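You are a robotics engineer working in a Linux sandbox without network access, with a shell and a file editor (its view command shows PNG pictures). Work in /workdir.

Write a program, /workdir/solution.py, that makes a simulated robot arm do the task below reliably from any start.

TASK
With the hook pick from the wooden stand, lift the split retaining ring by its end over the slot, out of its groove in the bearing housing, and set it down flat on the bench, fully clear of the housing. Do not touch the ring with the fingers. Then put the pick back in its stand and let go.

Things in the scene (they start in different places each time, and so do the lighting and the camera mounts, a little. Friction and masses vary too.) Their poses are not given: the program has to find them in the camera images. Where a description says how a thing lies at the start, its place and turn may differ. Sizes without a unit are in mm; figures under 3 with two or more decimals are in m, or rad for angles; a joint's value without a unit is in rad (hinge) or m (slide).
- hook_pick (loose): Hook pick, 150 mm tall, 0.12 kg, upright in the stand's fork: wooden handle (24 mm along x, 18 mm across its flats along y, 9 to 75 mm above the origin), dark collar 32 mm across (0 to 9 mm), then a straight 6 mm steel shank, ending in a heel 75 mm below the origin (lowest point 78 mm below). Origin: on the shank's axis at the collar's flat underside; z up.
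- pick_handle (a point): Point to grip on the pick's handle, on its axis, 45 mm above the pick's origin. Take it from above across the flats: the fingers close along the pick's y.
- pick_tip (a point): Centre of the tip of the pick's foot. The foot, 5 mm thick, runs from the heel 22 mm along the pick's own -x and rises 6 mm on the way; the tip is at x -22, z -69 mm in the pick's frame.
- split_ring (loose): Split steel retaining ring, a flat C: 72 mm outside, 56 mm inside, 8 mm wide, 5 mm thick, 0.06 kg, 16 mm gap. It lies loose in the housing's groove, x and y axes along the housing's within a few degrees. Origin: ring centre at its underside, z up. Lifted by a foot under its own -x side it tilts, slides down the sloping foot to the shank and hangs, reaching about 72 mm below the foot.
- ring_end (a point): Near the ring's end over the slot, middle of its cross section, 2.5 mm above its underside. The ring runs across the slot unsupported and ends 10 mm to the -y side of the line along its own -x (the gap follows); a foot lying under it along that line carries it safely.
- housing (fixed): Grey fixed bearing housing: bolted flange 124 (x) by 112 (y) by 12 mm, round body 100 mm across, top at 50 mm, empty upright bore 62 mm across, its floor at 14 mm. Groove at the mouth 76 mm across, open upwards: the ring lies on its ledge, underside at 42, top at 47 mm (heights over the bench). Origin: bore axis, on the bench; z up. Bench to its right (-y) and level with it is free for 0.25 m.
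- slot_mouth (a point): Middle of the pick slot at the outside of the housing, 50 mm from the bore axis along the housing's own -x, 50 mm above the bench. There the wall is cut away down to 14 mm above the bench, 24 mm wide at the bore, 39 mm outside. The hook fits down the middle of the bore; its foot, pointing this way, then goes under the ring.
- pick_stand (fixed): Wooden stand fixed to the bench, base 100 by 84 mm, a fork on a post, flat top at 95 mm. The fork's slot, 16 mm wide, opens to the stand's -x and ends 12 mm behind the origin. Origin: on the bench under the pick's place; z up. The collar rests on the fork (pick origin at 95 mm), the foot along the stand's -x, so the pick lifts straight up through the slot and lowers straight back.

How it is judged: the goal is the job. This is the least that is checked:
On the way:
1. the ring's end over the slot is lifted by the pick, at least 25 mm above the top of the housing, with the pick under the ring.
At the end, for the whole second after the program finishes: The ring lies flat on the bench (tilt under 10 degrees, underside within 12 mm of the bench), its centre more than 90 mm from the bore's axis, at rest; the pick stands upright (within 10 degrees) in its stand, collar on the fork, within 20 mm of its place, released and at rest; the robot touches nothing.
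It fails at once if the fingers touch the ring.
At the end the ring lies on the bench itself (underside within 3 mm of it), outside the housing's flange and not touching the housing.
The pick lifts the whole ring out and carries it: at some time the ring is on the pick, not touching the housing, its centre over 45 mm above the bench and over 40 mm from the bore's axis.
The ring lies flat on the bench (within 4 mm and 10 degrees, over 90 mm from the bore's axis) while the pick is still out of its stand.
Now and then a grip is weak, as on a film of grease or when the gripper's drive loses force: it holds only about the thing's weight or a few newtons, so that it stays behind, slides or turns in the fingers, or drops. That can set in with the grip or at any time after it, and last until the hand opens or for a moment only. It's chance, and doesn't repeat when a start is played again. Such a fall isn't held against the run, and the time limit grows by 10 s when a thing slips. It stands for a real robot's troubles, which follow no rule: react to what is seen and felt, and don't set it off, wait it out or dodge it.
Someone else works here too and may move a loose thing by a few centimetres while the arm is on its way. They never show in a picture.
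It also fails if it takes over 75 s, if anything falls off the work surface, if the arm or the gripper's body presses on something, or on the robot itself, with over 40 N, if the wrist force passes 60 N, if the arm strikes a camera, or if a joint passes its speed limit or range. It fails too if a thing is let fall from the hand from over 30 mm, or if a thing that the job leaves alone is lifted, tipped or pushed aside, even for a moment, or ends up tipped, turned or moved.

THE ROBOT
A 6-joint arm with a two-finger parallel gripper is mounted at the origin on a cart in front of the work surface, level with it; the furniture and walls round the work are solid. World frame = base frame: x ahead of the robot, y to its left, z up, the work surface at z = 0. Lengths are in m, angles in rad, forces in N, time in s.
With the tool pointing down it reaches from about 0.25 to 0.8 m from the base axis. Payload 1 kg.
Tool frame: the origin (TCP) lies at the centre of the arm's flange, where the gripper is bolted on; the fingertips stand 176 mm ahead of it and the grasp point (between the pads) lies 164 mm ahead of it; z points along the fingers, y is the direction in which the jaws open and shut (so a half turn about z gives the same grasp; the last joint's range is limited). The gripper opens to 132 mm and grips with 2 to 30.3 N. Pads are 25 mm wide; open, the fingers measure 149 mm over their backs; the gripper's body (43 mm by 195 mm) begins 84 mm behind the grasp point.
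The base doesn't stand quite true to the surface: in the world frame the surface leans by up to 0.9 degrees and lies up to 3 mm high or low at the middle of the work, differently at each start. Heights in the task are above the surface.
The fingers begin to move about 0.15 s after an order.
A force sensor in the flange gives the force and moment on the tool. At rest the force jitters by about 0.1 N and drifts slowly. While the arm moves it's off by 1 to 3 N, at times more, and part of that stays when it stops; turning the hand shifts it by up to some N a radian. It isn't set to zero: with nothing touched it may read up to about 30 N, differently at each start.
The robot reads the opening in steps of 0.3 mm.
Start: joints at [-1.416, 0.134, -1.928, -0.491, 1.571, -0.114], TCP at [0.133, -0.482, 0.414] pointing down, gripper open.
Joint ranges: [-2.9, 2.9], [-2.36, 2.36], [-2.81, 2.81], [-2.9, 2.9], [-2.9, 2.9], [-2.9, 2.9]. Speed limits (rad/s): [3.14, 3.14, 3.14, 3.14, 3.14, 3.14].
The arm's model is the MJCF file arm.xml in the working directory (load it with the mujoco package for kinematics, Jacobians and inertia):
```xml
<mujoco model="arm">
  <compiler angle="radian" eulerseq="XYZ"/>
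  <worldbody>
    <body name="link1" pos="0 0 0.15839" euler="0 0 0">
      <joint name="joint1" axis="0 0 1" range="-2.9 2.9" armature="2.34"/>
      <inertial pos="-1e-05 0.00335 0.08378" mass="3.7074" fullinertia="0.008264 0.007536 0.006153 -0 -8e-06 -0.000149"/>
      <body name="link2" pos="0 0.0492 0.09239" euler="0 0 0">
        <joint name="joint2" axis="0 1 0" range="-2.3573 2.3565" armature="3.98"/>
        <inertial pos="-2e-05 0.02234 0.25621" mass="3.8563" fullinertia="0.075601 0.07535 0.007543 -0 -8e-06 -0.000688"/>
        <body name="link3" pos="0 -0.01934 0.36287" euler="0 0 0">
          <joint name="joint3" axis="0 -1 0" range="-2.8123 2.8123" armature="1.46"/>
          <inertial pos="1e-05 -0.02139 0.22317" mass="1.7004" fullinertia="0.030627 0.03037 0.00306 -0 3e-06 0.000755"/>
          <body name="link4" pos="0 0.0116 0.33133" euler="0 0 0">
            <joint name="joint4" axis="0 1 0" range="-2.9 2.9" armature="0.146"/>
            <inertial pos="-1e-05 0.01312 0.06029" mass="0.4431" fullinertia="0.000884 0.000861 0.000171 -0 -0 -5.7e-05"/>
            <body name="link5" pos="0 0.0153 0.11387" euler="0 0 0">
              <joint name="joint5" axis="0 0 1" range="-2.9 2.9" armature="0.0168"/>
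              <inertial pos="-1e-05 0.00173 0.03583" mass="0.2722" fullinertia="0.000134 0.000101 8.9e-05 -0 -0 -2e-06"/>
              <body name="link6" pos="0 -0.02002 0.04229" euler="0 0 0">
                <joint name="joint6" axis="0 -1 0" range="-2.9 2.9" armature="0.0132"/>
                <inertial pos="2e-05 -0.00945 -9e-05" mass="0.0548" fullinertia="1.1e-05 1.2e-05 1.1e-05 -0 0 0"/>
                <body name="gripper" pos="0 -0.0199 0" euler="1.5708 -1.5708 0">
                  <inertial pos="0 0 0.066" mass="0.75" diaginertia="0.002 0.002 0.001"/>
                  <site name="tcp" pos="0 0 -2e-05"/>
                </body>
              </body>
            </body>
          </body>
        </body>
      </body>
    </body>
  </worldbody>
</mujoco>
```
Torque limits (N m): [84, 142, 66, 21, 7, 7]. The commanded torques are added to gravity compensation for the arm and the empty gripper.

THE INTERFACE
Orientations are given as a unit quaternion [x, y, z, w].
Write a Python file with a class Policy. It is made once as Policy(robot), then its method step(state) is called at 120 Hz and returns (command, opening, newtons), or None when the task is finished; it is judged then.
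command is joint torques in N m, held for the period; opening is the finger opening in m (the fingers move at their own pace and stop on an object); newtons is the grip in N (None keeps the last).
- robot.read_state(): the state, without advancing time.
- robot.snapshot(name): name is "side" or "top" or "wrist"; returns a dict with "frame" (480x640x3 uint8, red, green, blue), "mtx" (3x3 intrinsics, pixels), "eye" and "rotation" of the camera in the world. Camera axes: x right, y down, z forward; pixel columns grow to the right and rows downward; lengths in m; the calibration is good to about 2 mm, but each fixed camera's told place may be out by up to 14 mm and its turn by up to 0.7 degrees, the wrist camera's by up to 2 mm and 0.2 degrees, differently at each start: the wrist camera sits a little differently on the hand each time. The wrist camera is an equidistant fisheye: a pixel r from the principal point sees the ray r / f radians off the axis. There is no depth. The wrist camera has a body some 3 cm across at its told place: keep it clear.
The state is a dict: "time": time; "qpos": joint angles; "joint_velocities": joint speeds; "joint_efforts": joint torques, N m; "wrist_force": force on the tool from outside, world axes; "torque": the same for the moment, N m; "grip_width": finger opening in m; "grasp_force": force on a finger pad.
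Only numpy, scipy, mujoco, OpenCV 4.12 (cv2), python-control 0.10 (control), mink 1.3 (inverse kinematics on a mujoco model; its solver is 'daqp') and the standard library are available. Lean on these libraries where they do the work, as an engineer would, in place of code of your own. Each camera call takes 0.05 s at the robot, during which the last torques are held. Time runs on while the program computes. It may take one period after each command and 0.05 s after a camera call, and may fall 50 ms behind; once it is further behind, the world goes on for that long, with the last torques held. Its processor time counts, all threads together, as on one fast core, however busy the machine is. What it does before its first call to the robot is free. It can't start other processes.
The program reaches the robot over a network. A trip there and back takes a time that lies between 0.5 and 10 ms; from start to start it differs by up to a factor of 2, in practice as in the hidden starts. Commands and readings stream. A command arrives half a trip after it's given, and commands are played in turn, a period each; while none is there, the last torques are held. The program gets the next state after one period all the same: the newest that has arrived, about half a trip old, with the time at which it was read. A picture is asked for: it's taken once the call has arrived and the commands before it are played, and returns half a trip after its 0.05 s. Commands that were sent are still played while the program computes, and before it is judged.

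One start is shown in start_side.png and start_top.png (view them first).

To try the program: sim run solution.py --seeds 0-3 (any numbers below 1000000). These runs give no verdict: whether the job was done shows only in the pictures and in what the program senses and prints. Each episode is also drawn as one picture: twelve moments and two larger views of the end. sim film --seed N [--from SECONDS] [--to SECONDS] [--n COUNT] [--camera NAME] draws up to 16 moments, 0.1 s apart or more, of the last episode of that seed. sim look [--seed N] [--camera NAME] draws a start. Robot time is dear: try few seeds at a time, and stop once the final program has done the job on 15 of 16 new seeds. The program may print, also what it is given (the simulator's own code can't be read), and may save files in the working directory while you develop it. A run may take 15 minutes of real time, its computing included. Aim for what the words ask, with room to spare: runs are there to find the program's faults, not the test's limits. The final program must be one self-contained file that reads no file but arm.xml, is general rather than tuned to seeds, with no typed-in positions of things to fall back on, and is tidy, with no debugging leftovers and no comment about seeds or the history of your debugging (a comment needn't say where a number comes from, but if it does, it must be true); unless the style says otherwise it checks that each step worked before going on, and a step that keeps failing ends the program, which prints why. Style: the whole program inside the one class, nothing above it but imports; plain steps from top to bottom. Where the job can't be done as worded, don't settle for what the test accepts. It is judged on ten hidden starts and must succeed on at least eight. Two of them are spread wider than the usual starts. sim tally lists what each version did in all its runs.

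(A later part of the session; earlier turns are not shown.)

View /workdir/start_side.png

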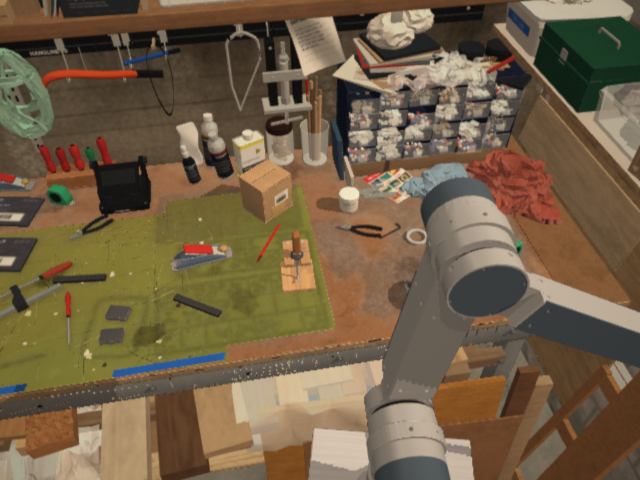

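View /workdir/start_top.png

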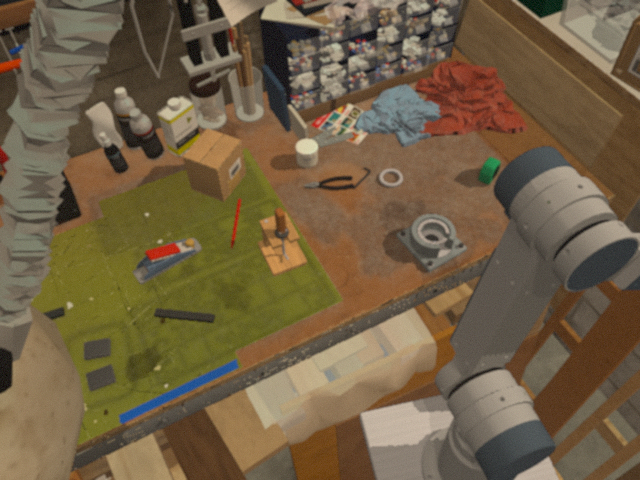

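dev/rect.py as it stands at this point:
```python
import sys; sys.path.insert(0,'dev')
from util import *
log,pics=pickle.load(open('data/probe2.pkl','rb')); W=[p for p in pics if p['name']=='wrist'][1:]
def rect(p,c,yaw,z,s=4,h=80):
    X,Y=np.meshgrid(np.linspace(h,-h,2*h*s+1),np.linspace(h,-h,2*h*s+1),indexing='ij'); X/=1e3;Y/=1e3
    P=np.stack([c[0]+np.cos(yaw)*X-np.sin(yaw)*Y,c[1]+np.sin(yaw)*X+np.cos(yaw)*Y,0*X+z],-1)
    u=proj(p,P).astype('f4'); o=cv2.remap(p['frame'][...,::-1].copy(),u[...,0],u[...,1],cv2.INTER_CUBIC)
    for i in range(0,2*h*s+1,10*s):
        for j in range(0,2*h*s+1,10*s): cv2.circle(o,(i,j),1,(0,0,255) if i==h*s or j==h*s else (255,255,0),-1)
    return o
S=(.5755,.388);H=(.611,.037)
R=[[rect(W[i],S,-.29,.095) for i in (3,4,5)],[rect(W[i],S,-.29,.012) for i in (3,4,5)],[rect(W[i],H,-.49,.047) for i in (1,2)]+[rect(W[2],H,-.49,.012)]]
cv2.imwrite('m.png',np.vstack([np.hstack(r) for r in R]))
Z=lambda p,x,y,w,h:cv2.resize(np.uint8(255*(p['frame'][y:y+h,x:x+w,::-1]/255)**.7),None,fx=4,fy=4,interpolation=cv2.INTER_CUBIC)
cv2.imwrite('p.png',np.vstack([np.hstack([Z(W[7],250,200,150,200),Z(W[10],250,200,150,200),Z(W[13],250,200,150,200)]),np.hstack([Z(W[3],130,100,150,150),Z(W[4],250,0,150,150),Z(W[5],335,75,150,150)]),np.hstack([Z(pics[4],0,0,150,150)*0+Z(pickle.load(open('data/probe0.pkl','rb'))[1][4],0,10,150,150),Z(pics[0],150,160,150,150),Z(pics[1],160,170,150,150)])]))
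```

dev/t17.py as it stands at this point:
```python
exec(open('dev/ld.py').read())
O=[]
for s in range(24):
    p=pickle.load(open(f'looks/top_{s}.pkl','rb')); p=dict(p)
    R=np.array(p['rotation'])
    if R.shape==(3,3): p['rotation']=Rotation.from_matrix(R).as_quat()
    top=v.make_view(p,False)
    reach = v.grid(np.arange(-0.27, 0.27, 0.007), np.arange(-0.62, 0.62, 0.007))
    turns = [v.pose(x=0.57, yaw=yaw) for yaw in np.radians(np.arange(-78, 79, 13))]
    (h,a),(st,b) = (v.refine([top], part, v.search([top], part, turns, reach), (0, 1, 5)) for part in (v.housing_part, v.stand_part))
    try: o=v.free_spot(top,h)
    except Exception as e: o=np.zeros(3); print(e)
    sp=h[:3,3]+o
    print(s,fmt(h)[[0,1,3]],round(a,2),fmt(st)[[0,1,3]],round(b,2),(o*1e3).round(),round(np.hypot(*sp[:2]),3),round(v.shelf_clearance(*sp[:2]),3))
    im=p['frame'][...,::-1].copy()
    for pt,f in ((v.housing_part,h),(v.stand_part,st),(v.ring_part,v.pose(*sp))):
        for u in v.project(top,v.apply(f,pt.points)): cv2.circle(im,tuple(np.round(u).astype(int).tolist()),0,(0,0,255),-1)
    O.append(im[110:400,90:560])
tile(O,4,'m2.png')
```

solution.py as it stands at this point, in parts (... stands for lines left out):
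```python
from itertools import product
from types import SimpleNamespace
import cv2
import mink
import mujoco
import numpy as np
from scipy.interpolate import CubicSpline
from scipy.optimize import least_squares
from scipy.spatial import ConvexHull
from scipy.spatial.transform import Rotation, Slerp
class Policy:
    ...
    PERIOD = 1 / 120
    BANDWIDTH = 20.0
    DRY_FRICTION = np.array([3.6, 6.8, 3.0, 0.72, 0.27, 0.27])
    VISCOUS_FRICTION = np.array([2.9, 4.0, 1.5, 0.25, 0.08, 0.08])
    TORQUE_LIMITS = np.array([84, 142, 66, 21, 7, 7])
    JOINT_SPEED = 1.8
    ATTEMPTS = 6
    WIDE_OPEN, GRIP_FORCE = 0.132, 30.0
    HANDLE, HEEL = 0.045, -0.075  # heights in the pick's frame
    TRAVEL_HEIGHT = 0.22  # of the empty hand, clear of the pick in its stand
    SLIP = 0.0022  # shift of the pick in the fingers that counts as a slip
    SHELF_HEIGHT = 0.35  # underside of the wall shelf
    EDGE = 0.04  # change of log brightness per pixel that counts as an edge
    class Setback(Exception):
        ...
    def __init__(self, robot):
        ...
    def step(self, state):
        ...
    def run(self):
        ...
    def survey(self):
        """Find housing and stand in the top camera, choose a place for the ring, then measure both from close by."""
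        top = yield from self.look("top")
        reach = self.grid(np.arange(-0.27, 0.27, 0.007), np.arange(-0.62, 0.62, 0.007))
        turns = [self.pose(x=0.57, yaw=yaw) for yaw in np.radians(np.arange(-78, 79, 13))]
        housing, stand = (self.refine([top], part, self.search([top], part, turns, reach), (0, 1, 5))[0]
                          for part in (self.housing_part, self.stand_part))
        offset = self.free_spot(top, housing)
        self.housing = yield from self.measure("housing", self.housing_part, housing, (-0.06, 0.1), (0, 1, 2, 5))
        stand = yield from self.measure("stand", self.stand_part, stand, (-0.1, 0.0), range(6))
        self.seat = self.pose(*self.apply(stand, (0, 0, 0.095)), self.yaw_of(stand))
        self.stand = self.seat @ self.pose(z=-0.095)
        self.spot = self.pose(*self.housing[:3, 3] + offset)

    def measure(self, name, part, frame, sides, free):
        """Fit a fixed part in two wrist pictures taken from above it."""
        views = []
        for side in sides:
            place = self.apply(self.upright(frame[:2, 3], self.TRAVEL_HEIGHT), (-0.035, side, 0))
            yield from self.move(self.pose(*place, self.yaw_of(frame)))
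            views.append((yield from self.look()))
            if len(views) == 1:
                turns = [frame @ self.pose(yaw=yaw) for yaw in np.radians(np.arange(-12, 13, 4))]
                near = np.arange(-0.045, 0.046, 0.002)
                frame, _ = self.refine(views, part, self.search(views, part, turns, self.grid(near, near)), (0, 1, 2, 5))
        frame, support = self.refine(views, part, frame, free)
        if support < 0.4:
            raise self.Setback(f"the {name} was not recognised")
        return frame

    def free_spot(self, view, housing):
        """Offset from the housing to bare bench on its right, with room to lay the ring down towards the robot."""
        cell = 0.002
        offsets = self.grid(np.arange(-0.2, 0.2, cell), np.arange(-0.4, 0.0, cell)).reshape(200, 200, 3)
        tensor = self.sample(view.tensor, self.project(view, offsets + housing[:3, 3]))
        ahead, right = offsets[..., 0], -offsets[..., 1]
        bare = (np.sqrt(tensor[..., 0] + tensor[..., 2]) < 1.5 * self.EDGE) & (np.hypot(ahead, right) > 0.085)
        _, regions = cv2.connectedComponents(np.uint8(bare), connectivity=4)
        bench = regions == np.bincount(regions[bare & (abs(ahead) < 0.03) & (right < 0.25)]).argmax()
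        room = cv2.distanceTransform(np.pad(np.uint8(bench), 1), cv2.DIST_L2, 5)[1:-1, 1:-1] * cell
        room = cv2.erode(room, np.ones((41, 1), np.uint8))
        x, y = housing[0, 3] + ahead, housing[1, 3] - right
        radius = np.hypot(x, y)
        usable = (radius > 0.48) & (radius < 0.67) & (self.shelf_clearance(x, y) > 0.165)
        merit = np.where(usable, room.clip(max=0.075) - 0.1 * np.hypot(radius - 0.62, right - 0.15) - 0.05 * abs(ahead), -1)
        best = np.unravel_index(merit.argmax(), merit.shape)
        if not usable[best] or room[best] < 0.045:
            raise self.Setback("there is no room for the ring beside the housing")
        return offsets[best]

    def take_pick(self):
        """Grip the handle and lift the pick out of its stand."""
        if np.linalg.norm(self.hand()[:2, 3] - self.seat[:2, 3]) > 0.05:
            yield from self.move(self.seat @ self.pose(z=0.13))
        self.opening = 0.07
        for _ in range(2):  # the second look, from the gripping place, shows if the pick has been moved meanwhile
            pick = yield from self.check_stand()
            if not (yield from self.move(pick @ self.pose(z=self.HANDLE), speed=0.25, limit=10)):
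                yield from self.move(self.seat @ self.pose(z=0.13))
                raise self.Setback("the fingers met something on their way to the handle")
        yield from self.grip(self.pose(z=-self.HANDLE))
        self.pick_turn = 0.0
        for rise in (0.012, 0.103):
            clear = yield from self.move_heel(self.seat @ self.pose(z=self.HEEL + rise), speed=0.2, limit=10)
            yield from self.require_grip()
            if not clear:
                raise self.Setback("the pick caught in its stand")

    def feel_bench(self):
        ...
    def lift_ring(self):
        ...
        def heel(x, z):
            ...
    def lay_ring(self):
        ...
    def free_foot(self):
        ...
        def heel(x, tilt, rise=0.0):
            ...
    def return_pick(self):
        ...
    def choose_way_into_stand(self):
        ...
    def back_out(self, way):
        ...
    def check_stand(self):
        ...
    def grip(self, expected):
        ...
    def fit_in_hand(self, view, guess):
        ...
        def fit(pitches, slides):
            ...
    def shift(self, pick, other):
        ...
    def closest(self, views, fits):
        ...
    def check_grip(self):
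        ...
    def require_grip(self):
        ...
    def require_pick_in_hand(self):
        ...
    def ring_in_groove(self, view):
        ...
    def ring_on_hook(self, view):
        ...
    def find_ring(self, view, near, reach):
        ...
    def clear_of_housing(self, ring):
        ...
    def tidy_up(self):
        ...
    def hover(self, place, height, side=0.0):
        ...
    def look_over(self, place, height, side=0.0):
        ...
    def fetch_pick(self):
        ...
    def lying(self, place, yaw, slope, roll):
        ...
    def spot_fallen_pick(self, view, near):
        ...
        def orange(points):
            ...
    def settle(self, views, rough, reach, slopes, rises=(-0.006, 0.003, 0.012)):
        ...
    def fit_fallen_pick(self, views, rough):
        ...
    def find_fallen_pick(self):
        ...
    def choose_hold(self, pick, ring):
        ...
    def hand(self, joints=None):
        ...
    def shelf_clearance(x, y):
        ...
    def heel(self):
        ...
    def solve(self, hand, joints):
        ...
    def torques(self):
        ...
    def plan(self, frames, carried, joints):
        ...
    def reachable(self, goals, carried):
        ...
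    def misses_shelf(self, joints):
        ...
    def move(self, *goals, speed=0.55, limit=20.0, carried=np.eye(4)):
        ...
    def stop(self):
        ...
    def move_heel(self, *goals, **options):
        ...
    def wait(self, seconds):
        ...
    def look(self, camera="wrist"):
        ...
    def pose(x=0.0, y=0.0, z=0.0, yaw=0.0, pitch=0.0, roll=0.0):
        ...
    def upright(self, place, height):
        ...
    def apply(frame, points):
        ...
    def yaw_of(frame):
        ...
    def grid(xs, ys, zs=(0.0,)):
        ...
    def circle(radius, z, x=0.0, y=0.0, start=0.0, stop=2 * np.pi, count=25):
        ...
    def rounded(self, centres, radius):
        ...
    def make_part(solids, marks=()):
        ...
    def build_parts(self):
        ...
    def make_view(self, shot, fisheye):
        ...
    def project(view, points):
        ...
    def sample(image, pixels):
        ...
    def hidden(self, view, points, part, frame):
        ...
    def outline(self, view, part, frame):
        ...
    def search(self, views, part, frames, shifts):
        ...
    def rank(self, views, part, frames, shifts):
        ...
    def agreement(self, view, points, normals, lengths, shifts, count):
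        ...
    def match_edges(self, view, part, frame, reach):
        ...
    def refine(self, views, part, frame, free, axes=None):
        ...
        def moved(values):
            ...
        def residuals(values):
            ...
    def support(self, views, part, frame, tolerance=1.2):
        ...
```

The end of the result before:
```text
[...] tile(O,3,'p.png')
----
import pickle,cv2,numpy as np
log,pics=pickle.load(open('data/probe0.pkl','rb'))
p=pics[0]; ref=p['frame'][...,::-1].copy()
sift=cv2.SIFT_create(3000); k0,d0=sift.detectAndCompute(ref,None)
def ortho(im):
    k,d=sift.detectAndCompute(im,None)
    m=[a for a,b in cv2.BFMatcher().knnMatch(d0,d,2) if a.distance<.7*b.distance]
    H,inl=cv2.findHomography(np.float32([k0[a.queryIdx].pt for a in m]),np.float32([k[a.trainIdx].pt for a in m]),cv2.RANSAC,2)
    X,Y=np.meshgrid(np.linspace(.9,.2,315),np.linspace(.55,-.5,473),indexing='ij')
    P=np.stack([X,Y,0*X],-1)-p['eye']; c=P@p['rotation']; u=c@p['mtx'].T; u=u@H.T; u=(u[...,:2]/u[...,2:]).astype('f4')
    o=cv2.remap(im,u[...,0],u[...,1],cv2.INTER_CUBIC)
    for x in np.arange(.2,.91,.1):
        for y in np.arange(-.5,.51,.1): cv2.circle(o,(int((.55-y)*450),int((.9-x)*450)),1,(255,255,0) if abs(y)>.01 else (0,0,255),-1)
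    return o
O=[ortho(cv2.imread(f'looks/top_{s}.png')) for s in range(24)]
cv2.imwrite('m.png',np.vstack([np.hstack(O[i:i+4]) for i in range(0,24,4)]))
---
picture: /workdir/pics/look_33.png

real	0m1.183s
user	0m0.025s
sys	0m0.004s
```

```bash
cd /workdir && for s in $(seq 24 99) 111; do f=$(sim look --seed $s --camera top | awk '{print $2}'); cp $f looks/top_$s.png; done
cat > dev/reg.py <<'P'
import pickle,cv2,numpy as np,glob,re,os
log,pics=pickle.load(open('data/probe0.pkl','rb'))
p=pics[0]; ref=p['frame'][...,::-1].copy()
sift=cv2.SIFT_create(3000); k0,d0=sift.detectAndCompute(ref,None)
for f in glob.glob('looks/top_*.png'):
    o=f[:-3]+'pkl'
    if os.path.exists(o): continue
    im=cv2.imread(f); k,d=sift.detectAndCompute(im,None)
    m=[a for a,b in cv2.BFMatcher().knnMatch(d0,d,2) if a.distance<.7*b.distance]
    H,inl=cv2.findHomography(np.float32([k0[a.queryIdx].pt for a in m]),np.float32([k[a.trainIdx].pt for a in m]),cv2.RANSAC,2)
    w=cv2.warpPerspective(im,H,(640,480),flags=cv2.INTER_CUBIC|cv2.WARP_INVERSE_MAP,borderMode=cv2.BORDER_REPLICATE)
    pickle.dump(dict(frame=w[...,::-1].copy(),eye=p['eye'],rotation=p['rotation'],mtx=p['mtx']),open(o,'wb'))
P
python dev/reg.py
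cat > dev/t20.py <<'P'
exec(open('dev/ld.py').read())
from multiprocessing import Pool
def one(s):
    p=dict(pickle.load(open(f'looks/top_{s}.pkl','rb'))); p['rotation']=Rotation.from_matrix(np.array(p['rotation'])).as_quat()
    top=v.make_view(p,False)
    reach = v.grid(np.arange(-0.27, 0.27, 0.007), np.arange(-0.62, 0.62, 0.007))
    turns = [v.pose(x=0.57, yaw=yaw) for yaw in np.radians(np.arange(-78, 79, 13))]
    (h,a),(st,b) = (v.refine([top], part, v.search([top], part, turns, reach), (0, 1, 5)) for part in (v.housing_part, v.stand_part))
    return s,p,h,a,st,b
cv2.setNumThreads(0)
with Pool(4) as P: Z=P.map(one,list(range(100))+[111])
pickle.dump(Z,open('data/tops.pkl','wb'))
for s,p,h,a,st,b in Z[24:]:
    try: o=v.free_spot(v.make_view(p,False),h)
    except Exception as e: o=np.zeros(3)
    print(s,fmt(h)[[0,1,3]],round(a,2),fmt(st)[[0,1,3]],round(b,2),(o*1e3).round()[:2])
P
python dev/t20.py
```

```text
24 [605.6 -10.1 -24.3] 0.74 [561.  319.6  -5.4] 0.74 [   0. -172.]
25 [540.3   4.9   0.1] 0.72 [439.7 329.2  17.4] 0.69 [  58. -158.]
26 [674.6 -76.1  11.5] 0.76 [487.7 309.6  -8.9] 0.75 [ -90. -144.]
27 [652.3  33.1 -25.8] 0.78 [512.3 303.7 -14.4] 0.67 [ -62. -246.]
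28 [631.9 -25.  -24.3] 0.7 [551.7 280.   12.5] 0.73 [ -34. -160.]
29 [555.1  61.1 -23. ] 0.73 [445.7 252.3   3.8] 0.77 [  84. -162.]
30 [518.2 -60.2 -17.7] 0.76 [588.5 259.1   5.2] 0.78 [  90. -184.]
31 [583.  -36.6  15.6] 0.68 [422.  431.2  14. ] 0.76 [   0. -160.]
32 [497.1   6.   -9.2] 0.74 [468.4 398.4   0.5] 0.7 [  84. -170.]
33 [668.3  17.5 -30. ] 0.77 [458.1 248.3 -20.3] 0.68 [ -34. -136.]
34 [554.3  20.3  10.5] 0.76 [431.6 429.5   5.6] 0.75 [  12. -198.]
35 [615.3 -10.7   0.3] 0.72 [493.3 412.8 -14.5] 0.71 [ -12. -160.]
36 [535.4  34.9 -14.8] 0.74 [503.  252.3  -4.8] 0.69 [  44. -196.]
37 [581.8  64.2   4.8] 0.7 [600.3 363.6   7.4] 0.64 [  38. -164.]
38 [580.7  53.3   2.7] 0.76 [493.7 376.2 -19.6] 0.75 [  32. -214.]
39 [549.3 -29.4 -13.7] 0.68 [554.4 352.6   3.3] 0.6 [  78. -180.]
40 [604.7  24.1 -30.1] 0.75 [527.5 271.4 -17.8] 0.74 [  -4. -162.]
41 [626.8  22.3  21.6] 0.77 [624.1 268.8  14.1] 0.71 [ -16. -160.]
42 [690.7  94.5  -0.9] 0.75 [558.  368.9  16.9] 0.61 [ -56. -308.]
43 [611.7 -23.3  26.1] 0.68 [420.7 379.2  16.1] 0.7 [   0. -194.]
44 [545.2 -66.3   5.6] 0.67 [626.2 258.1  -4.1] 0.7 [  46. -160.]
45 [624.9  15.5   6.9] 0.75 [455.  226.7  12.7] 0.64 [ -38. -160.]
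46 [712.5  -8.2  15.5] 0.71 [515.3 429.7  -1.7] 0.76 [0. 0.]
47 [703.5 107.8  -7.2] 0.74 [599.5 284.   11.4] 0.71 [ -78. -248.]
48 [ 664.6 -135.7   -9. ] 0.77 [624.7 299.7  18.1] 0.68 [0. 0.]
49 [648.2  80.6  23.7] 0.76 [554.8 355.4   4.3] 0.67 [ -84. -140.]
50 [660.1 -25.5  17.1] 0.72 [584.7 320.1  -4.8] 0.75 [ -68. -156.]
51 [512.7 -71.1 -24.3] 0.66 [508.6 315.1  12.4] 0.68 [  72. -174.]
52 [648.1  47.1 -39.9] 0.72 [588.6 279.6  -2.5] 0.65 [ -32. -200.]
53 [673.9  83.3 -13.4] 0.69 [488.7 318.4 -17.5] 0.65 [ -86. -244.]
54 [575.3 -47.8 -25.4] 0.64 [499.5 310.8   1.3] 0.57 [   6. -160.]
55 [489.9  23.9 -14.1] 0.79 [530.4 222.3   4.2] 0.69 [  90. -248.]
56 [614.7  29.8  10.5] 0.72 [616.5 358.2   2.2] 0.61 [  36. -188.]
57 [612.8  35.   -0.8] 0.71 [471.9 386.7  -2.7] 0.73 [   2. -186.]
58 [523.   42.5 -35.2] 0.74 [488.3 324.  -10.8] 0.73 [  82. -158.]
59 [494.9  69.6  13. ] 0.71 [542.  314.6   8. ] 0.71 [  84. -156.]
60 [ 519.4 -107.1   13.7] 0.67 [501.6 382.2 -21.1] 0.7 [  50. -138.]
61 [606.  -22.9  19.7] 0.73 [525.7 365.9   3.5] 0.64 [  -8. -160.]
62 [583.8 -16.7   3.9] 0.69 [454.4 300.1  12.3] 0.74 [   6. -164.]
63 [578.9  28.  -27.7] 0.77 [570.3 361.3  -1.4] 0.65 [  20. -160.]
64 [603.  -72.1  -5. ] 0.7 [453.5 359.1  -0.2] 0.71 [   0. -156.]
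65 [516.4  17.8  -4.3] 0.69 [432.1 365.4 -19.9] 0.74 [  68. -178.]
66 [692.6  51.1  -9.4] 0.74 [422.  426.8  -0.5] 0.8 [ -84. -226.]
67 [589.6 -82.7 -17.2] 0.7 [516.1 299.1 -21.3] 0.72 [   0. -134.]
68 [577.5 -25.7 -18. ] 0.71 [588.  288.6   9.3] 0.7 [   8. -160.]
69 [530.6   0.7  21.4] 0.69 [524.7 414.6   6.5] 0.62 [  72. -156.]
70 [549.4 -10.8   3.6] 0.69 [468.2 266.5  -7.8] 0.63 [  40. -160.]
71 [557.6  89.3  19.6] 0.69 [656.5 293.1  -6.8] 0.67 [  10. -160.]
72 [ 610.7 -129.2  -31.6] 0.68 [528.3 449.2  -7.5] 0.72 [0. 0.]
73 [ 682.8 -101.1   11.6] 0.79 [562.  441.8 -17.9] 0.67 [ -92. -146.]
74 [633.4 -55.8 -23.2] 0.69 [616.9 -48.6  67.4] 0.39 [  -6. -160.]
75 [508.1 -25.7  -8.1] 0.74 [484.6 337.1  13.2] 0.72 [  82. -154.]
76 [561.6   4.5   1.3] 0.74 [515.7 395.1 -19.7] 0.63 [  86. -152.]
77 [567.  -79.6 -23.3] 0.66 [464.  401.9   2.7] 0.68 [  12. -150.]
78 [602.  -31.6  15.6] 0.69 [614.4 338.2 -12. ] 0.69 [  -6. -160.]
79 [ 710.8 -120.4  -34.1] 0.75 [628.6 376.3   2.2] 0.62 [-108. -122.]
80 [ 537.  -125.7  -21.9] 0.81 [569.2 259.3  -9.6] 0.73 [0. 0.]
81 [659.  100.3  -8.2] 0.76 [463.4 327.1   7.6] 0.75 [ -86. -166.]
82 [612.6 -17.9  -4.9] 0.7 [493.1 262.1 -14.8] 0.74 [ -12. -160.]
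83 [511.6  29.4  -3.9] 0.69 [474.8 314.6   1.2] 0.71 [  84. -154.]
84 [525.6  42.1   9.3] 0.71 [466.1 449.3  -6.4] 0.71 [  82. -154.]
85 [614.7 -21.9 -17.3] 0.7 [511.3 302.9  -0.4] 0.65 [ -16. -160.]
86 [642.9  84.6  -7.9] 0.7 [455.9 350.7 -11.3] 0.7 [ -38. -304.]
87 [537.8 -12.1  -7. ] 0.74 [643.1 329.5   7.7] 0.74 [  76. -154.]
88 [643.1 -26.5  16.2] 0.74 [483.3 299.4   6.4] 0.77 [ -32. -160.]
89 [480.8  32.4 -47.4] 0.76 [442.7 296.   17.9] 0.67 [ 100. -270.]
90 [615.9   2.    3.5] 0.75 [607.1 377.9  12.7] 0.71 [   0. -210.]
91 [564.9  27.8 -22.4] 0.73 [610.  354.8  13.8] 0.71 [  56. -176.]
92 [588.5 -71.8 -26.3] 0.61 [464.9 275.6 -13.2] 0.75 [  -4. -158.]
93 [566.6 -45.9 -17.1] 0.69 [491.5 308.1  19.4] 0.74 [  12. -160.]
94 [552.6  63.  -15.6] 0.72 [508.9 359.5  12.1] 0.66 [  52. -244.]
95 [571.4  -4.1 -30.2] 0.73 [491.6 269.6  -0.1] 0.66 [  64. -204.]
96 [659.   85.9 -21.4] 0.74 [554.2 277.5 -19. ] 0.66 [ -76. -156.]
97 [630.1  33.8  26.4] 0.66 [479.  380.6 -15.5] 0.65 [   0. -166.]
98 [503.7  59.6 -17.4] 0.65 [616.5 329.9 -20.1] 0.73 [  84. -154.]
99 [658.5  21.2  26.1] 0.68 [559.3 337.8 -12.5] 0.69 [ -58. -186.]
111 [596.6 -75.8 -18.7] 0.81 [513.4 351.2   6. ] 0.48 [ -60. -132.]
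```

```bash
cd /workdir && cat > dev/t21.py <<'P'
exec(open('dev/ld.py').read())
Z={z[0]:z for z in pickle.load(open('data/tops.pkl','rb'))}; O=[]
for s in (46,48,72,80,74,111,79,54):
    s,p,h,a,st,b=Z[s]; top=v.make_view(p,False)
    im=np.uint8(255*(p['frame'][...,::-1]/255)**.8).copy()
    for pt,f in ((v.housing_part,h),(v.stand_part,st)):
        for u in v.project(top,v.apply(f,pt.points))[::3]: cv2.circle(im,tuple(np.round(u).astype(int).tolist()),0,(0,0,255),-1)
    offsets = v.grid(np.arange(-0.2, 0.2, .002), np.arange(-0.4, 0.0, .002)).reshape(200, 200, 3)
    T=v.sample(top.tensor,v.project(top,offsets+h[:3,3])); e=np.sqrt(T[...,0]+T[...,2])
    c=top.colour[...,1:]; dx,dy=(cv2.Sobel(c,cv2.CV_32F,*o,scale=1/8) for o in((1,0),(0,1))); ce=v.sample(np.sqrt((dx*dx+dy*dy).sum(2)),v.project(top,offsets+h[:3,3]))
    J=lambda e:cv2.resize(cv2.applyColorMap(np.uint8(np.clip(e/.12,0,1)*255)[::-1,::-1],cv2.COLORMAP_JET),(230,290))
    im=im[110:400,130:620].copy(); cv2.putText(im,str(s),(5,20),0,.7,(255,255,255),2); O.append(np.hstack([im,J(e),J(ce*1.5)]))
tile(O,2,'m.png')
P
python dev/t21.py
```

View /workdir/m.png

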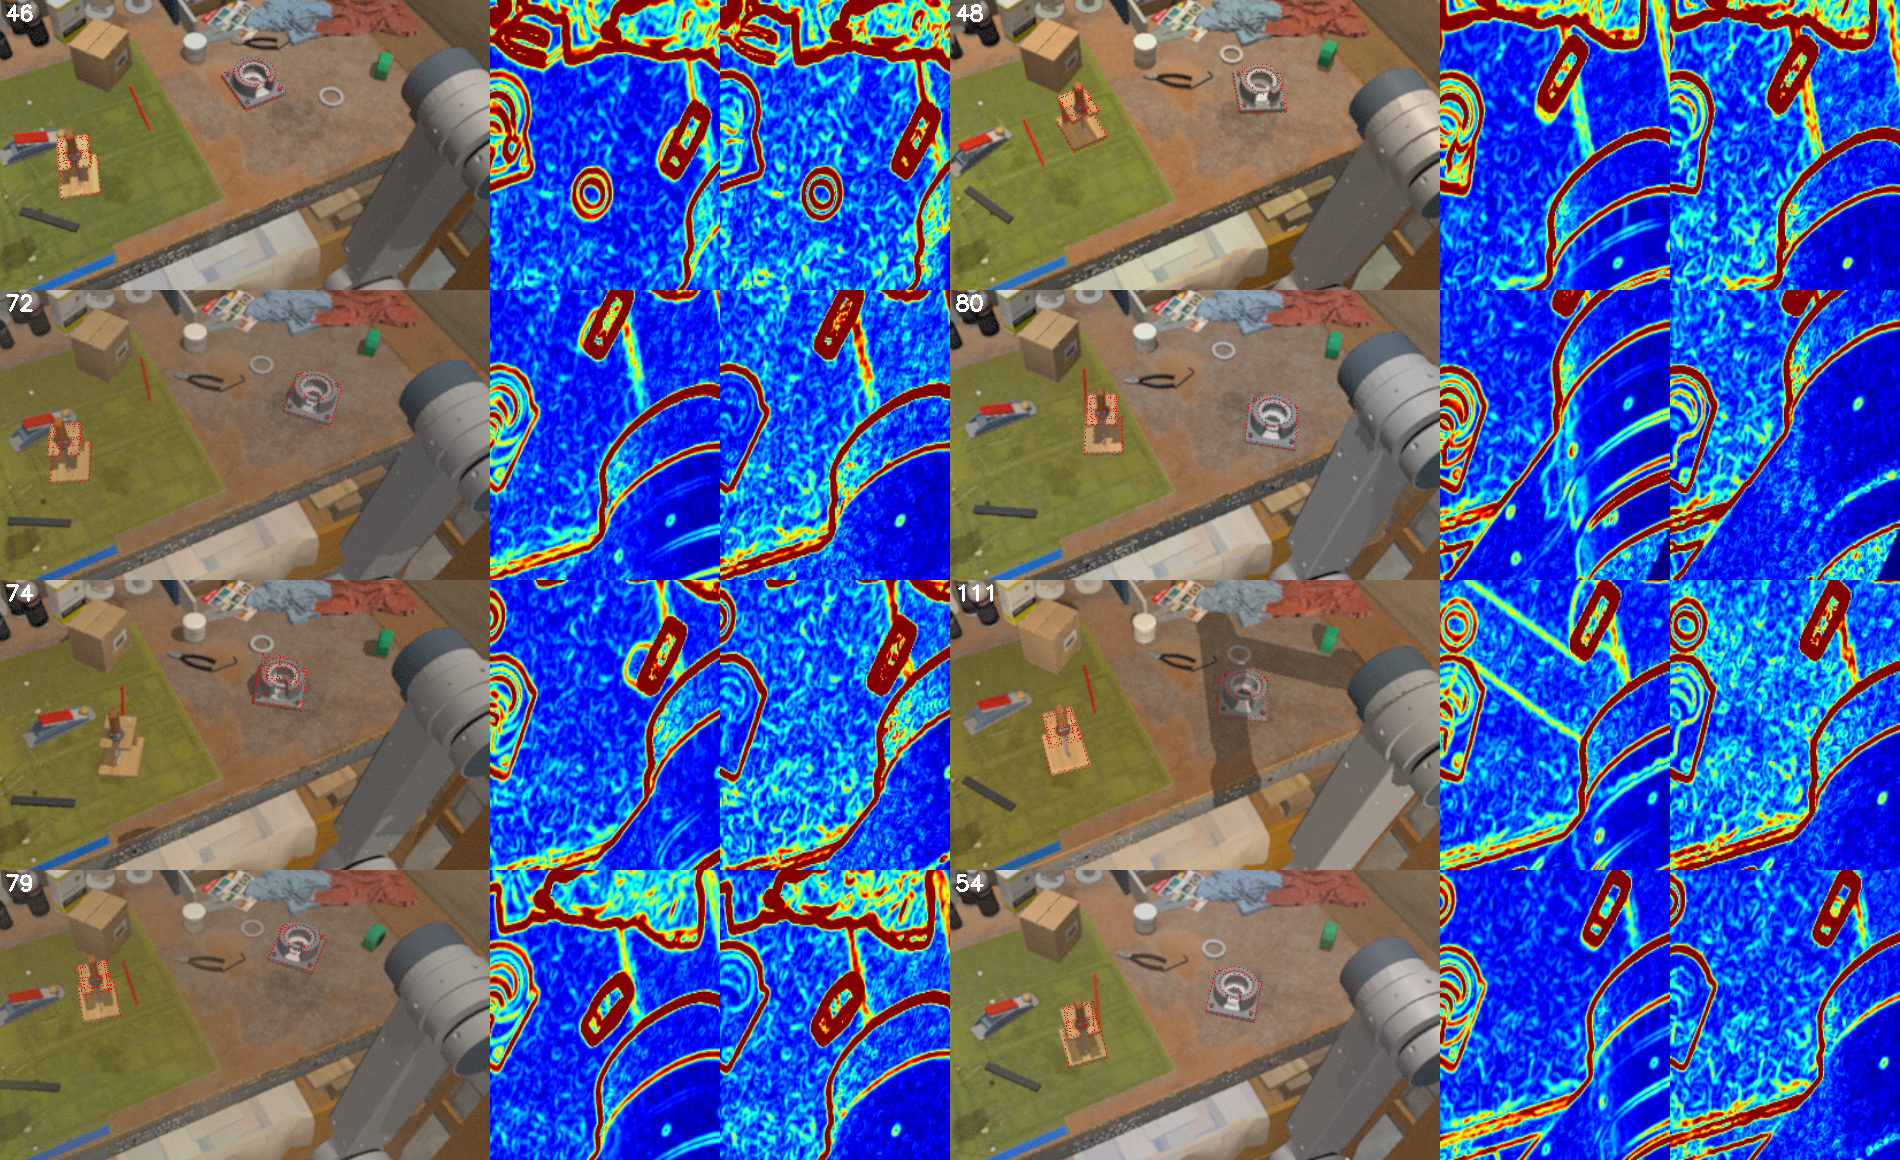

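```bash
cd /workdir && python - <<'P'
exec(open('dev/edit.py').read())
between("""        reach = self.grid(np.arange(-0.27, 0.27, 0.007)""","""        stand = yield from self.measure("stand\"""",
"""        places = self.grid(np.arange(0.3, 0.84, 0.006), np.arange(-0.62, 0.62, 0.006))
        housing = self.locate(top, self.housing_part, places)
        stand = self.locate(top, self.stand_part, places[np.linalg.norm(places - housing[:3, 3], axis=1) > 0.1])
        offset = self.free_spot(top, housing)
        self.housing = yield from self.measure("housing", self.housing_part, housing, (0.1, -0.06), (0, 1, 2, 5))
""")
rep("""    def measure(self, name, part, frame, sides, free):""",
"""    def locate(self, view, part, places):
        \"\"\"Rough frame of a fixed part that stands at one of the places.\"\"\"
        turns = [self.pose(yaw=yaw) for yaw in np.radians(np.arange(-80, 81, 10))]
        fits = [self.refine([view], part, frame, (0, 1, 5)) for frame in self.rank([view], part, turns, places)[:5]]
        return max(fits, key=lambda fit: fit[1])[0]

    def measure(self, name, part, frame, sides, free):""")
rep("""(-0.035, side, 0))
""","""(-0.035, side, 0))
            place[1] += max(0.0, 0.17 - self.shelf_clearance(*place[:2]))
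""")
between("    def free_spot(","    def take_pick(",'''    def free_spot(self, view, housing):
        """Offset from the housing to bare bench, by preference on its right, with room to trail the ring down."""
        cell = 0.002
        offsets = self.grid(np.arange(-150, 150) * cell, np.arange(-200, 200) * cell).reshape(300, 400, 3)
        colour = view.colour * np.float32([0.3, 1, 1])  # brightness counts little, so that shadows are not clutter
        change = sum(cv2.Sobel(colour, cv2.CV_32F, *order, scale=1 / 8) ** 2 for order in ((1, 0), (0, 1))).sum(2)
        edges = np.sqrt(self.sample(change, self.project(view, offsets + housing[:3, 3]))) > 1.4 * self.EDGE
        _, marks, sizes, _ = cv2.connectedComponentsWithStats(np.uint8(edges))
        ahead, left, distance = offsets[..., 0], offsets[..., 1], np.linalg.norm(offsets, axis=2)
        bare = (~edges | (sizes[marks, cv2.CC_STAT_AREA] < 25)) & (distance > 0.085)
        _, regions = cv2.connectedComponents(np.uint8(bare), connectivity=4)
        bench = regions == np.bincount(regions[bare & (distance < 0.13) & (left < 0.04)]).argmax()
        room = cv2.distanceTransform(np.pad(np.uint8(bench), 1), cv2.DIST_L2, 5)[1:-1, 1:-1] * cell
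        room = cv2.erode(room, np.ones((41, 1), np.uint8))
        x, y = housing[0, 3] + ahead, housing[1, 3] + left
        radius = np.hypot(x, y)
        usable = (radius > 0.52) & (radius < 0.68) & (self.shelf_clearance(x, y) > 0.165) & (room > 0.045)
        if not usable.any():
            raise self.Setback("there is no room for the ring near the housing")
        merit = room.clip(max=0.075) - 0.1 * np.hypot(radius - 0.62, distance - 0.15) - 0.05 * abs(ahead) - 0.01 * (left > 0)
        return offsets[usable][merit[usable].argmax()]

''')
save()
P
cat > dev/t22.py <<'P'
exec(open('dev/ld.py').read())
from multiprocessing import Pool
import inspect,textwrap
src=textwrap.dedent(inspect.getsource(Policy.free_spot)).replace("return offsets[usable][merit[usable].argmax()]","return offsets[usable][merit[usable].argmax()],room[usable][merit[usable].argmax()],bench"); exec(src)
def one(s):
    p=dict(pickle.load(open(f'looks/top_{s}.pkl','rb'))); p['rotation']=Rotation.from_matrix(np.array(p['rotation'])).as_quat()
    top=v.make_view(p,False); t=time.process_time()
    places = v.grid(np.arange(0.3, 0.84, 0.006), np.arange(-0.62, 0.62, 0.006))
    h = v.locate(top, v.housing_part, places)
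    st = v.locate(top, v.stand_part, places[np.linalg.norm(places - h[:3, 3], axis=1) > 0.1])
    try: o,room,bench=free_spot(v,top,h)
    except v.Setback: o,room=np.zeros(3),0
    t=time.process_time()-t; sp=h[:3,3]+o
    im=np.uint8(255*(p['frame'][...,::-1]/255)**.8).copy()
    for pt,f in ((v.housing_part,h),(v.stand_part,st),(v.ring_part,v.pose(*sp))):
        for u in v.project(top,v.apply(f,pt.points))[::2]: cv2.circle(im,tuple(np.round(u).astype(int).tolist()),0,(0,0,255),-1)
    a,b=v.project(top,np.array([sp+(.08,0,0),sp-(.07,0,0)])).astype(int).tolist(); cv2.line(im,a,b,(255,255,0))
    im=im[140:350,170:550].copy(); cv2.putText(im,str(s),(5,20),0,.7,(255,255,255),2)
    return f"{s} {fmt(h)[[0,1,3]]} {v.support([top],v.housing_part,h):.2f} {fmt(st)[[0,1,3]]} {v.support([top],v.stand_part,st):.2f} {(o*1e3).round()[:2]} room {room:.3f} r {np.hypot(*sp[:2]):.2f} t {t:.1f}",im,min(v.support([top],v.stand_part,st),v.support([top],v.housing_part,h)),room,o
cv2.setNumThreads(0)
S=eval(sys.argv[1])
with Pool(4) as P: Z=P.map(one,S)
odd=[z for s,z in zip(S,Z) if z[2]<.58 or z[3]<.066 or z[4][1]>-.1 or s in (46,48,72,80,74,111)]
for z in odd: print(z[0])
print(len(odd),len(Z),np.percentile([z[2] for z in Z],[0,5,50]),np.percentile([z[3] for z in Z],[0,5,50]))
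tile([z[1] for z in odd],5,'m.png')
for i in range(0,len(Z),40): tile([z[1] for z in Z[i:i+40]],5,f'm{i//40+2}.png')
P
python dev/t22.py "list(range(100))+[111]"
```

View /workdir/m.png

```text
0 [619.4  29.5 -28.3] 0.76 [631.9 456.7 -61.2] 0.40 [ -18. -160.] room 0.076 r 0.62 t 4.8
1 [581.8  26.5   0.8] 0.72 [594.4 445.2 -78.4] 0.46 [  16. -160.] room 0.076 r 0.61 t 5.1
2 [590.1  65.3 -27.5] 0.75 [554.3 480.5  86.8] 0.45 [  14. -160.] room 0.076 r 0.61 t 4.9
3 [481.  -37.5  16.6] 0.72 [602.1 437.  -77.9] 0.41 [  88. -152.] room 0.075 r 0.60 t 4.9
4 [678.2  95.1  16.3] 0.78 [612.1 450.5 -77.1] 0.40 [ -50. -160.] room 0.076 r 0.63 t 4.8
5 [647.5 -54.3 -23.4] 0.70 [605.7 500.6  79.1] 0.42 [ -46. -160.] room 0.076 r 0.64 t 4.6
6 [579.5 -78.6  -0.7] 0.70 [570.  460.3 -79.7] 0.40 [   0. -142.] room 0.058 r 0.62 t 4.4
7 [608.1 -38.4 -46.9] 0.69 [558.7 479.4  79.5] 0.47 [ -12. -164.] room 0.076 r 0.63 t 5.4
8 [500.9 -32.8 -12.9] 0.79 [571.1 491.7  83.6] 0.45 [  70. -156.] room 0.076 r 0.60 t 4.8
9 [697.5 105.6  30.2] 0.73 [565.7 492.8  79.6] 0.39 [-116. -142.] room 0.076 r 0.58 t 4.7
10 [558.3  23.3 -24.4] 0.70 [570.6 490.7 -80.2] 0.39 [  34. -160.] room 0.076 r 0.61 t 5.0
11 [542.8  76.5  20. ] 0.71 [629.5 527.7  82.9] 0.41 [  58. -158.] room 0.075 r 0.61 t 4.8
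12 [535.4  33.2  -3.7] 0.74 [611.7 447.7 -74.3] 0.39 [  58. -158.] room 0.075 r 0.61 t 4.6
13 [603.   85.3 -10.9] 0.66 [614.1 467.4 -80.2] 0.40 [   6. -160.] room 0.076 r 0.61 t 4.9
14 [585.   57.1  -0.1] 0.81 [571.6 507.   84.8] 0.34 [  -8. -170.] room 0.075 r 0.59 t 5.2
15 [661.9   5.7 -22.5] 0.70 [552.9 500.   82.9] 0.37 [ -44. -160.] room 0.076 r 0.64 t 5.3
16 [486.6  -1.5   0.3] 0.76 [590.6 479.  -82.3] 0.39 [  88. -152.] room 0.075 r 0.59 t 5.2
17 [617.9 -21.   10.5] 0.78 [557.6 514.5  19. ] 0.46 [ -16. -160.] room 0.076 r 0.63 t 4.8
18 [663.3 -32.4 -36.7] 0.67 [582.1 499.8  20.8] 0.40 [ -58. -158.] room 0.075 r 0.63 t 4.7
19 [630.6  86.5 -25.6] 0.74 [614.8 452.2 -69.1] 0.36 [ -56. -158.] room 0.075 r 0.58 t 4.5
20 [539.1 -22.6  14.1] 0.65 [593.  445.4 -72.9] 0.42 [  38. -160.] room 0.076 r 0.61 t 4.8
22 [535.1  83.9  16.1] 0.65 [684.5 278.3 -71. ] 0.40 [  52. -160.] room 0.076 r 0.59 t 4.9
23 [702.3  30.4 -10.9] 0.74 [427.  230.4  81.2] 0.48 [-126. -142.] room 0.075 r 0.59 t 5.1
24 [605.6 -10.1 -24.3] 0.74 [594.9 494.3 -78.1] 0.41 [  -2. -160.] room 0.076 r 0.63 t 4.9
25 [540.3   4.9   0.1] 0.73 [610.6 427.9 -70.2] 0.39 [  44. -160.] room 0.076 r 0.60 t 4.8
26 [674.5 -76.1  11.4] 0.76 [592.4 486.6 -57.3] 0.42 [ -92. -144.] room 0.068 r 0.62 t 4.6
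27 [652.3  33.  -25.8] 0.78 [575.6 495.4  21.4] 0.43 [ -78. -234.] room 0.076 r 0.61 t 4.7
28 [632.  -25.1 -24.3] 0.71 [627.9 500.1 -56.6] 0.39 [ -28. -160.] room 0.076 r 0.63 t 4.5
29 [555.   61.1 -23. ] 0.72 [543.2 469.1 -73.4] 0.41 [  42. -160.] room 0.076 r 0.61 t 4.4
31 [583.  -36.6  15.8] 0.67 [438.3 450.9 -76.4] 0.44 [   0. -160.] room 0.076 r 0.62 t 4.5
32 [497.2   6.   -9.2] 0.74 [578.9 504.9 -81.1] 0.43 [  78. -154.] room 0.075 r 0.59 t 4.8
33 [668.5  17.4 -30.3] 0.77 [589.5 462.9 -60.6] 0.43 [-116. -136.] room 0.070 r 0.57 t 4.9
34 [554.3  20.4  10.8] 0.77 [535.8 489.8  88.1] 0.36 [  36. -160.] room 0.076 r 0.61 t 4.9
35 [615.3 -10.7   0.3] 0.72 [548.4 514.8  80.8] 0.39 [ -12. -160.] room 0.076 r 0.63 t 4.5
36 [535.4  34.9 -14.8] 0.74 [442.1  68.2  63.1] 0.33 [  38. -160.] room 0.076 r 0.59 t 4.4
37 [581.9  64.2   4.8] 0.69 [548.4 491.8 -80.1] 0.42 [  22. -160.] room 0.076 r 0.61 t 4.5
38 [580.1  53.   28.2] 0.56 [595.6 490.8  82.8] 0.40 [   0. -160.] room 0.076 r 0.59 t 4.3
39 [549.2 -29.4 -13.7] 0.69 [563.2 554.7  81.4] 0.43 [  30. -160.] room 0.076 r 0.61 t 4.4
40 [604.7  24.1 -30.1] 0.75 [604.1 504.8 -56.8] 0.46 [  -4. -162.] room 0.076 r 0.62 t 4.8
41 [626.9  22.4  21.9] 0.76 [560.7 492.4 -57.6] 0.47 [ -14. -160.] room 0.076 r 0.63 t 4.6
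42 [690.7  94.5  -0.9] 0.74 [597.3 507.2  85.7] 0.35 [ -34. -266.] room 0.076 r 0.68 t 4.7
43 [611.6 -23.4  25.9] 0.69 [567.5 453.2  83.5] 0.39 [ -12. -160.] room 0.076 r 0.63 t 4.3
44 [545.3 -66.3   5.7] 0.68 [559.  480.  -56.6] 0.46 [  44. -160.] room 0.076 r 0.63 t 4.6
45 [624.9  15.5   6.8] 0.75 [373.3 200.3 -79.1] 0.46 [ -34. -160.] room 0.076 r 0.61 t 4.5
46 [712.6  -8.   16.3] 0.73 [558.5 500.7  81.1] 0.40 [-168.  -86.] room 0.069 r 0.55 t 4.6
47 [703.4 107.8  -7.2] 0.75 [580.  495.5 -65.8] 0.50 [ -70. -240.] room 0.076 r 0.65 t 4.3
48 [ 664.6 -135.7   -9. ] 0.76 [560.8 503.  -63.9] 0.55 [-72. 152.] room 0.071 r 0.59 t 4.7
49 [648.1  80.6  23.6] 0.76 [544.2 545.   80.1] 0.39 [ -96. -152.] room 0.076 r 0.56 t 4.5
50 [660.1 -25.5  17.2] 0.72 [572.  501.2  20.7] 0.48 [ -58. -158.] room 0.075 r 0.63 t 4.4
51 [512.6 -71.1 -24.3] 0.67 [593.6 505.7 -81.4] 0.42 [  78. -160.] room 0.076 r 0.63 t 4.2
52 [647.2  48.5  55.4] 0.57 [567.9 251.2 -73.1] 0.41 [ -46. -160.] room 0.076 r 0.61 t 4.5
53 [673.9  83.3 -13.5] 0.69 [543.2 501.3  86.5] 0.40 [ -98. -150.] room 0.075 r 0.58 t 4.7
54 [575.3 -47.8 -25.4] 0.64 [538.1 461.8  21.7] 0.34 [   2. -160.] room 0.076 r 0.61 t 4.5
55 [489.9  23.9 -14.1] 0.79 [583.7 449.7 -78.3] 0.45 [  88. -152.] room 0.075 r 0.59 t 4.6
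56 [614.8  30.   10.9] 0.71 [580.4 491.6 -76.8] 0.44 [  -2. -160.] room 0.076 r 0.63 t 4.8
57 [612.8  34.9  -0.9] 0.71 [533.  463.3  24.7] 0.45 [   0. -160.] room 0.076 r 0.63 t 4.7
58 [523.   42.5 -35.2] 0.74 [448.2 312.1  77.1] 0.42 [  62. -160.] room 0.076 r 0.60 t 4.6
59 [494.8  69.6  12.9] 0.71 [570.5 488.9  79. ] 0.40 [  84. -154.] room 0.076 r 0.58 t 4.6
60 [ 519.4 -107.2   13.6] 0.67 [573.7 432.7 -86.8] 0.46 [ 92. 152.] room 0.075 r 0.61 t 3.8
61 [606.  -22.9  19.5] 0.73 [592.2 459.9  17.9] 0.38 [  -6. -160.] room 0.076 r 0.63 t 4.5
62 [583.7 -16.7   3.9] 0.70 [510.  501.3   0.7] 0.40 [   4. -160.] room 0.076 r 0.61 t 4.5
63 [579.   28.  -27.7] 0.77 [579.7 495.2 -86. ] 0.42 [  18. -160.] room 0.076 r 0.61 t 4.5
64 [602.9 -72.1  -5.1] 0.71 [582.2 461.6 -60.7] 0.37 [  10. -158.] room 0.074 r 0.65 t 4.6
65 [516.4  17.8  -4.3] 0.69 [571.4 499.6  83.7] 0.42 [  68. -156.] room 0.075 r 0.60 t 4.7
66 [692.6  51.1  -9.4] 0.74 [556.9 436.3 -79.6] 0.40 [ -48. -234.] room 0.075 r 0.67 t 4.7
67 [589.7 -82.7 -17.2] 0.70 [595.1 246.9  67.3] 0.54 [  50. -142.] room 0.058 r 0.68 t 4.4
68 [577.4 -25.6 -18.2] 0.71 [593.6 486.1 -80.2] 0.38 [   6. -160.] room 0.076 r 0.61 t 4.9
69 [530.5   0.7  21.3] 0.70 [458.9 417.6 -83.5] 0.41 [  50. -160.] room 0.076 r 0.60 t 4.6
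70 [549.3 -10.8   3.6] 0.69 [591.8 499.5  80.4] 0.41 [  34. -160.] room 0.076 r 0.61 t 4.6
71 [557.5  89.2  19.7] 0.69 [543.2 330.5  82.1] 0.40 [  10. -160.] room 0.076 r 0.57 t 4.8
72 [ 610.6 -129.1  -31.6] 0.69 [568.2 492.   16.2] 0.45 [-26. 148.] room 0.064 r 0.58 t 4.7
73 [ 682.9 -101.1   11.9] 0.79 [611.7 566.   82.3] 0.42 [ -92. -146.] room 0.070 r 0.64 t 4.6
74 [633.3 -55.8 -23.2] 0.69 [561.9 438.7 -68.4] 0.42 [ -38. -160.] room 0.076 r 0.63 t 4.5
75 [508.  -25.7  -8.1] 0.74 [555.5 486.4 -71.4] 0.42 [  68. -156.] room 0.075 r 0.60 t 4.7
76 [561.6   4.6   1.2] 0.74 [591.4 462.7 -83.6] 0.41 [  28. -160.] room 0.076 r 0.61 t 4.6
77 [567.  -79.7 -23.3] 0.66 [598.2 462.7 -70.6] 0.41 [   8. -150.] room 0.066 r 0.62 t 4.8
78 [602.  -31.6  15.7] 0.69 [582.1 498.1 -57. ] 0.46 [  -6. -160.] room 0.076 r 0.63 t 4.5
79 [ 710.8 -120.4  -34.1] 0.75 [581.1 516.4  18.3] 0.39 [-124. -120.] room 0.062 r 0.63 t 4.4
80 [ 536.9 -125.7  -21.9] 0.81 [497.6 256.   83.5] 0.42 [ 52. 150.] room 0.066 r 0.59 t 4.4
81 [658.8 100.4  -8.1] 0.75 [565.7 503.7 -78.5] 0.45 [ -86. -152.] room 0.075 r 0.58 t 4.5
82 [612.4 -18.   -5. ] 0.72 [598.8 471.4 -75. ] 0.38 [ -10. -160.] room 0.076 r 0.63 t 4.7
83 [511.6  29.4  -3.9] 0.69 [520.7 441.3  22.3] 0.35 [  70. -156.] room 0.076 r 0.60 t 4.5
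84 [525.8  42.2   9.5] 0.72 [597.6 492.9 -82.4] 0.51 [  68. -156.] room 0.075 r 0.60 t 4.9
85 [614.6 -21.9 -17.3] 0.72 [600.3 457.  -76.9] 0.43 [ -14. -160.] room 0.076 r 0.63 t 5.0
86 [642.9  84.6  -7.9] 0.70 [489.5 567.1   1.4] 0.50 [  -4. -314.] room 0.076 r 0.68 t 4.7
87 [537.7 -12.1  -7. ] 0.74 [533.5 520.6  82.7] 0.42 [  42. -160.] room 0.076 r 0.60 t 5.0
88 [643.2 -26.5  16.3] 0.75 [556.8 475.4 -59.1] 0.48 [ -38. -160.] room 0.076 r 0.63 t 5.5
89 [480.7  32.5 -47.3] 0.76 [575.6 475.9  80.7] 0.44 [  98. -150.] room 0.076 r 0.59 t 5.0
90 [615.8   2.    3.5] 0.75 [626.1 481.8 -80.2] 0.40 [ -10. -160.] room 0.076 r 0.63 t 4.9
91 [564.9  27.8 -22.4] 0.73 [578.5 501.8 -84.4] 0.40 [  30. -160.] room 0.076 r 0.61 t 4.8
92 [588.5 -71.8 -26.3] 0.61 [575.1 490.8  27.8] 0.46 [   0. -158.] room 0.074 r 0.63 t 5.2
93 [566.7 -45.9 -17.1] 0.69 [536.4 497.2  86.8] 0.39 [  10. -160.] room 0.076 r 0.61 t 4.9
94 [552.5  63.1 -15.6] 0.72 [586.8 498.7  21.6] 0.43 [  44. -160.] room 0.076 r 0.60 t 6.3
95 [571.3  -4.1 -30.2] 0.74 [572.7 490.1  86. ] 0.45 [  18. -160.] room 0.076 r 0.61 t 5.4
96 [658.9  85.9 -21.4] 0.73 [571.9 447.9 -83.9] 0.41 [ -74. -156.] room 0.076 r 0.59 t 5.1
97 [630.   33.8  26.3] 0.65 [606.1 239.5  53.4] 0.41 [ -16. -160.] room 0.076 r 0.63 t 4.9
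98 [503.7  59.6 -17.4] 0.65 [595.1 454.3 -76. ] 0.43 [  78. -154.] room 0.075 r 0.59 t 5.3
99 [658.6  21.2  26.4] 0.69 [559.  479.5 -78.2] 0.47 [ -70. -158.] room 0.075 r 0.60 t 5.5
111 [596.6 -75.8 -18.7] 0.81 [603.7 463.  -76.6] 0.42 [ -14. -160.] room 0.076 r 0.63 t 5.7
99 101 [0.328 0.358 0.416] [0.058 0.066 0.076]
```

```text
read_image /workdir/m.png failed: ret.returncode=1, ret.stderr=b'convert: the picture is 1900x4200 pixels; each side may be at most 4096\n'
```

```bash
cd /workdir && python - <<'P'
exec(open('dev/edit.py').read())
between("""        places = self.grid(np.arange(0.3, 0.84""","""        offset = self.free_spot""",
"""        housing = self.locate(top, self.housing_part)
        stand = self.locate(top, self.stand_part, taken=housing)
""")
between("    def locate(","    def measure(",'''    def locate(self, view, part, taken=None):
        """Rough frame of a fixed part within the arm's reach, searched strip by strip as its outline changes."""
        shifts = self.grid(np.arange(-0.27, 0.27, 0.007), np.arange(-0.14, 0.14, 0.007))
        fits = []
        for y in (-0.39, -0.13, 0.13, 0.39):
            turns = [self.pose(0.57, y, yaw=yaw) for yaw in np.radians(np.arange(-78, 79, 13))]
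            if taken is not None:
                free = shifts[np.linalg.norm(shifts + (0.57, y, 0) - taken[:3, 3], axis=1) > 0.1]
            fits += [self.refine([view], part, frame, (0, 1, 5))
                     for frame in self.rank([view], part, turns, shifts if taken is None else free)[:2]]
        return max(fits, key=lambda fit: fit[1])[0]

''')
save()
s=open('dev/t22.py').read()
s=s.replace("    places = v.grid(np.arange(0.3, 0.84, 0.006), np.arange(-0.62, 0.62, 0.006))\n","").replace("v.housing_part, places)","v.housing_part)").replace("places[np.linalg.norm(places - h[:3, 3], axis=1) > 0.1]","h").replace("for z in odd],5","for z in odd[:40]],5").replace("for z in odd: print","for z in odd[:30]: print")
open('dev/t22.py','w').write(s)
P
nproc; OMP_NUM_THREADS=1 OPENBLAS_NUM_THREADS=1 python dev/t22.py "list(range(100))+[111]"
```

```text
4
6 [579.5 -78.6  -0.7] 0.71 [478.4 253.4  13.5] 0.68 [   0. -142.] room 0.058 r 0.62 t 0.9
46 [712.5  -8.2  15.5] 0.71 [515.3 429.7  -1.7] 0.76 [-166.  -88.] room 0.069 r 0.55 t 1.0
48 [ 664.6 -135.7   -8.9] 0.77 [624.2 299.5  18.1] 0.69 [-72. 152.] room 0.071 r 0.59 t 1.0
60 [ 519.4 -107.1   13.7] 0.67 [501.3 382.3 -20.8] 0.71 [ 92. 152.] room 0.075 r 0.61 t 0.9
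67 [589.6 -82.7 -17.2] 0.70 [516.1 299.1 -21.4] 0.72 [  50. -142.] room 0.058 r 0.68 t 1.0
72 [ 610.8 -129.2  -31.6] 0.69 [528.6 449.2  -7.4] 0.71 [-26. 148.] room 0.064 r 0.59 t 1.0
74 [633.4 -55.8 -23.2] 0.69 [498.3 340.9 -16.9] 0.66 [ -38. -160.] room 0.076 r 0.63 t 0.9
79 [ 710.8 -120.4  -34.1] 0.75 [628.7 376.3   2.2] 0.62 [-124. -120.] room 0.062 r 0.63 t 0.9
80 [ 537.  -125.7  -21.9] 0.81 [569.2 259.3  -9.5] 0.73 [ 52. 150.] room 0.066 r 0.59 t 0.9
111 [596.6 -75.8 -18.7] 0.81 [637.  244.4   1.4] 0.52 [ -14. -160.] room 0.076 r 0.63 t 0.9
10 101 [0.523 0.615 0.689] [0.058 0.066 0.076]
```

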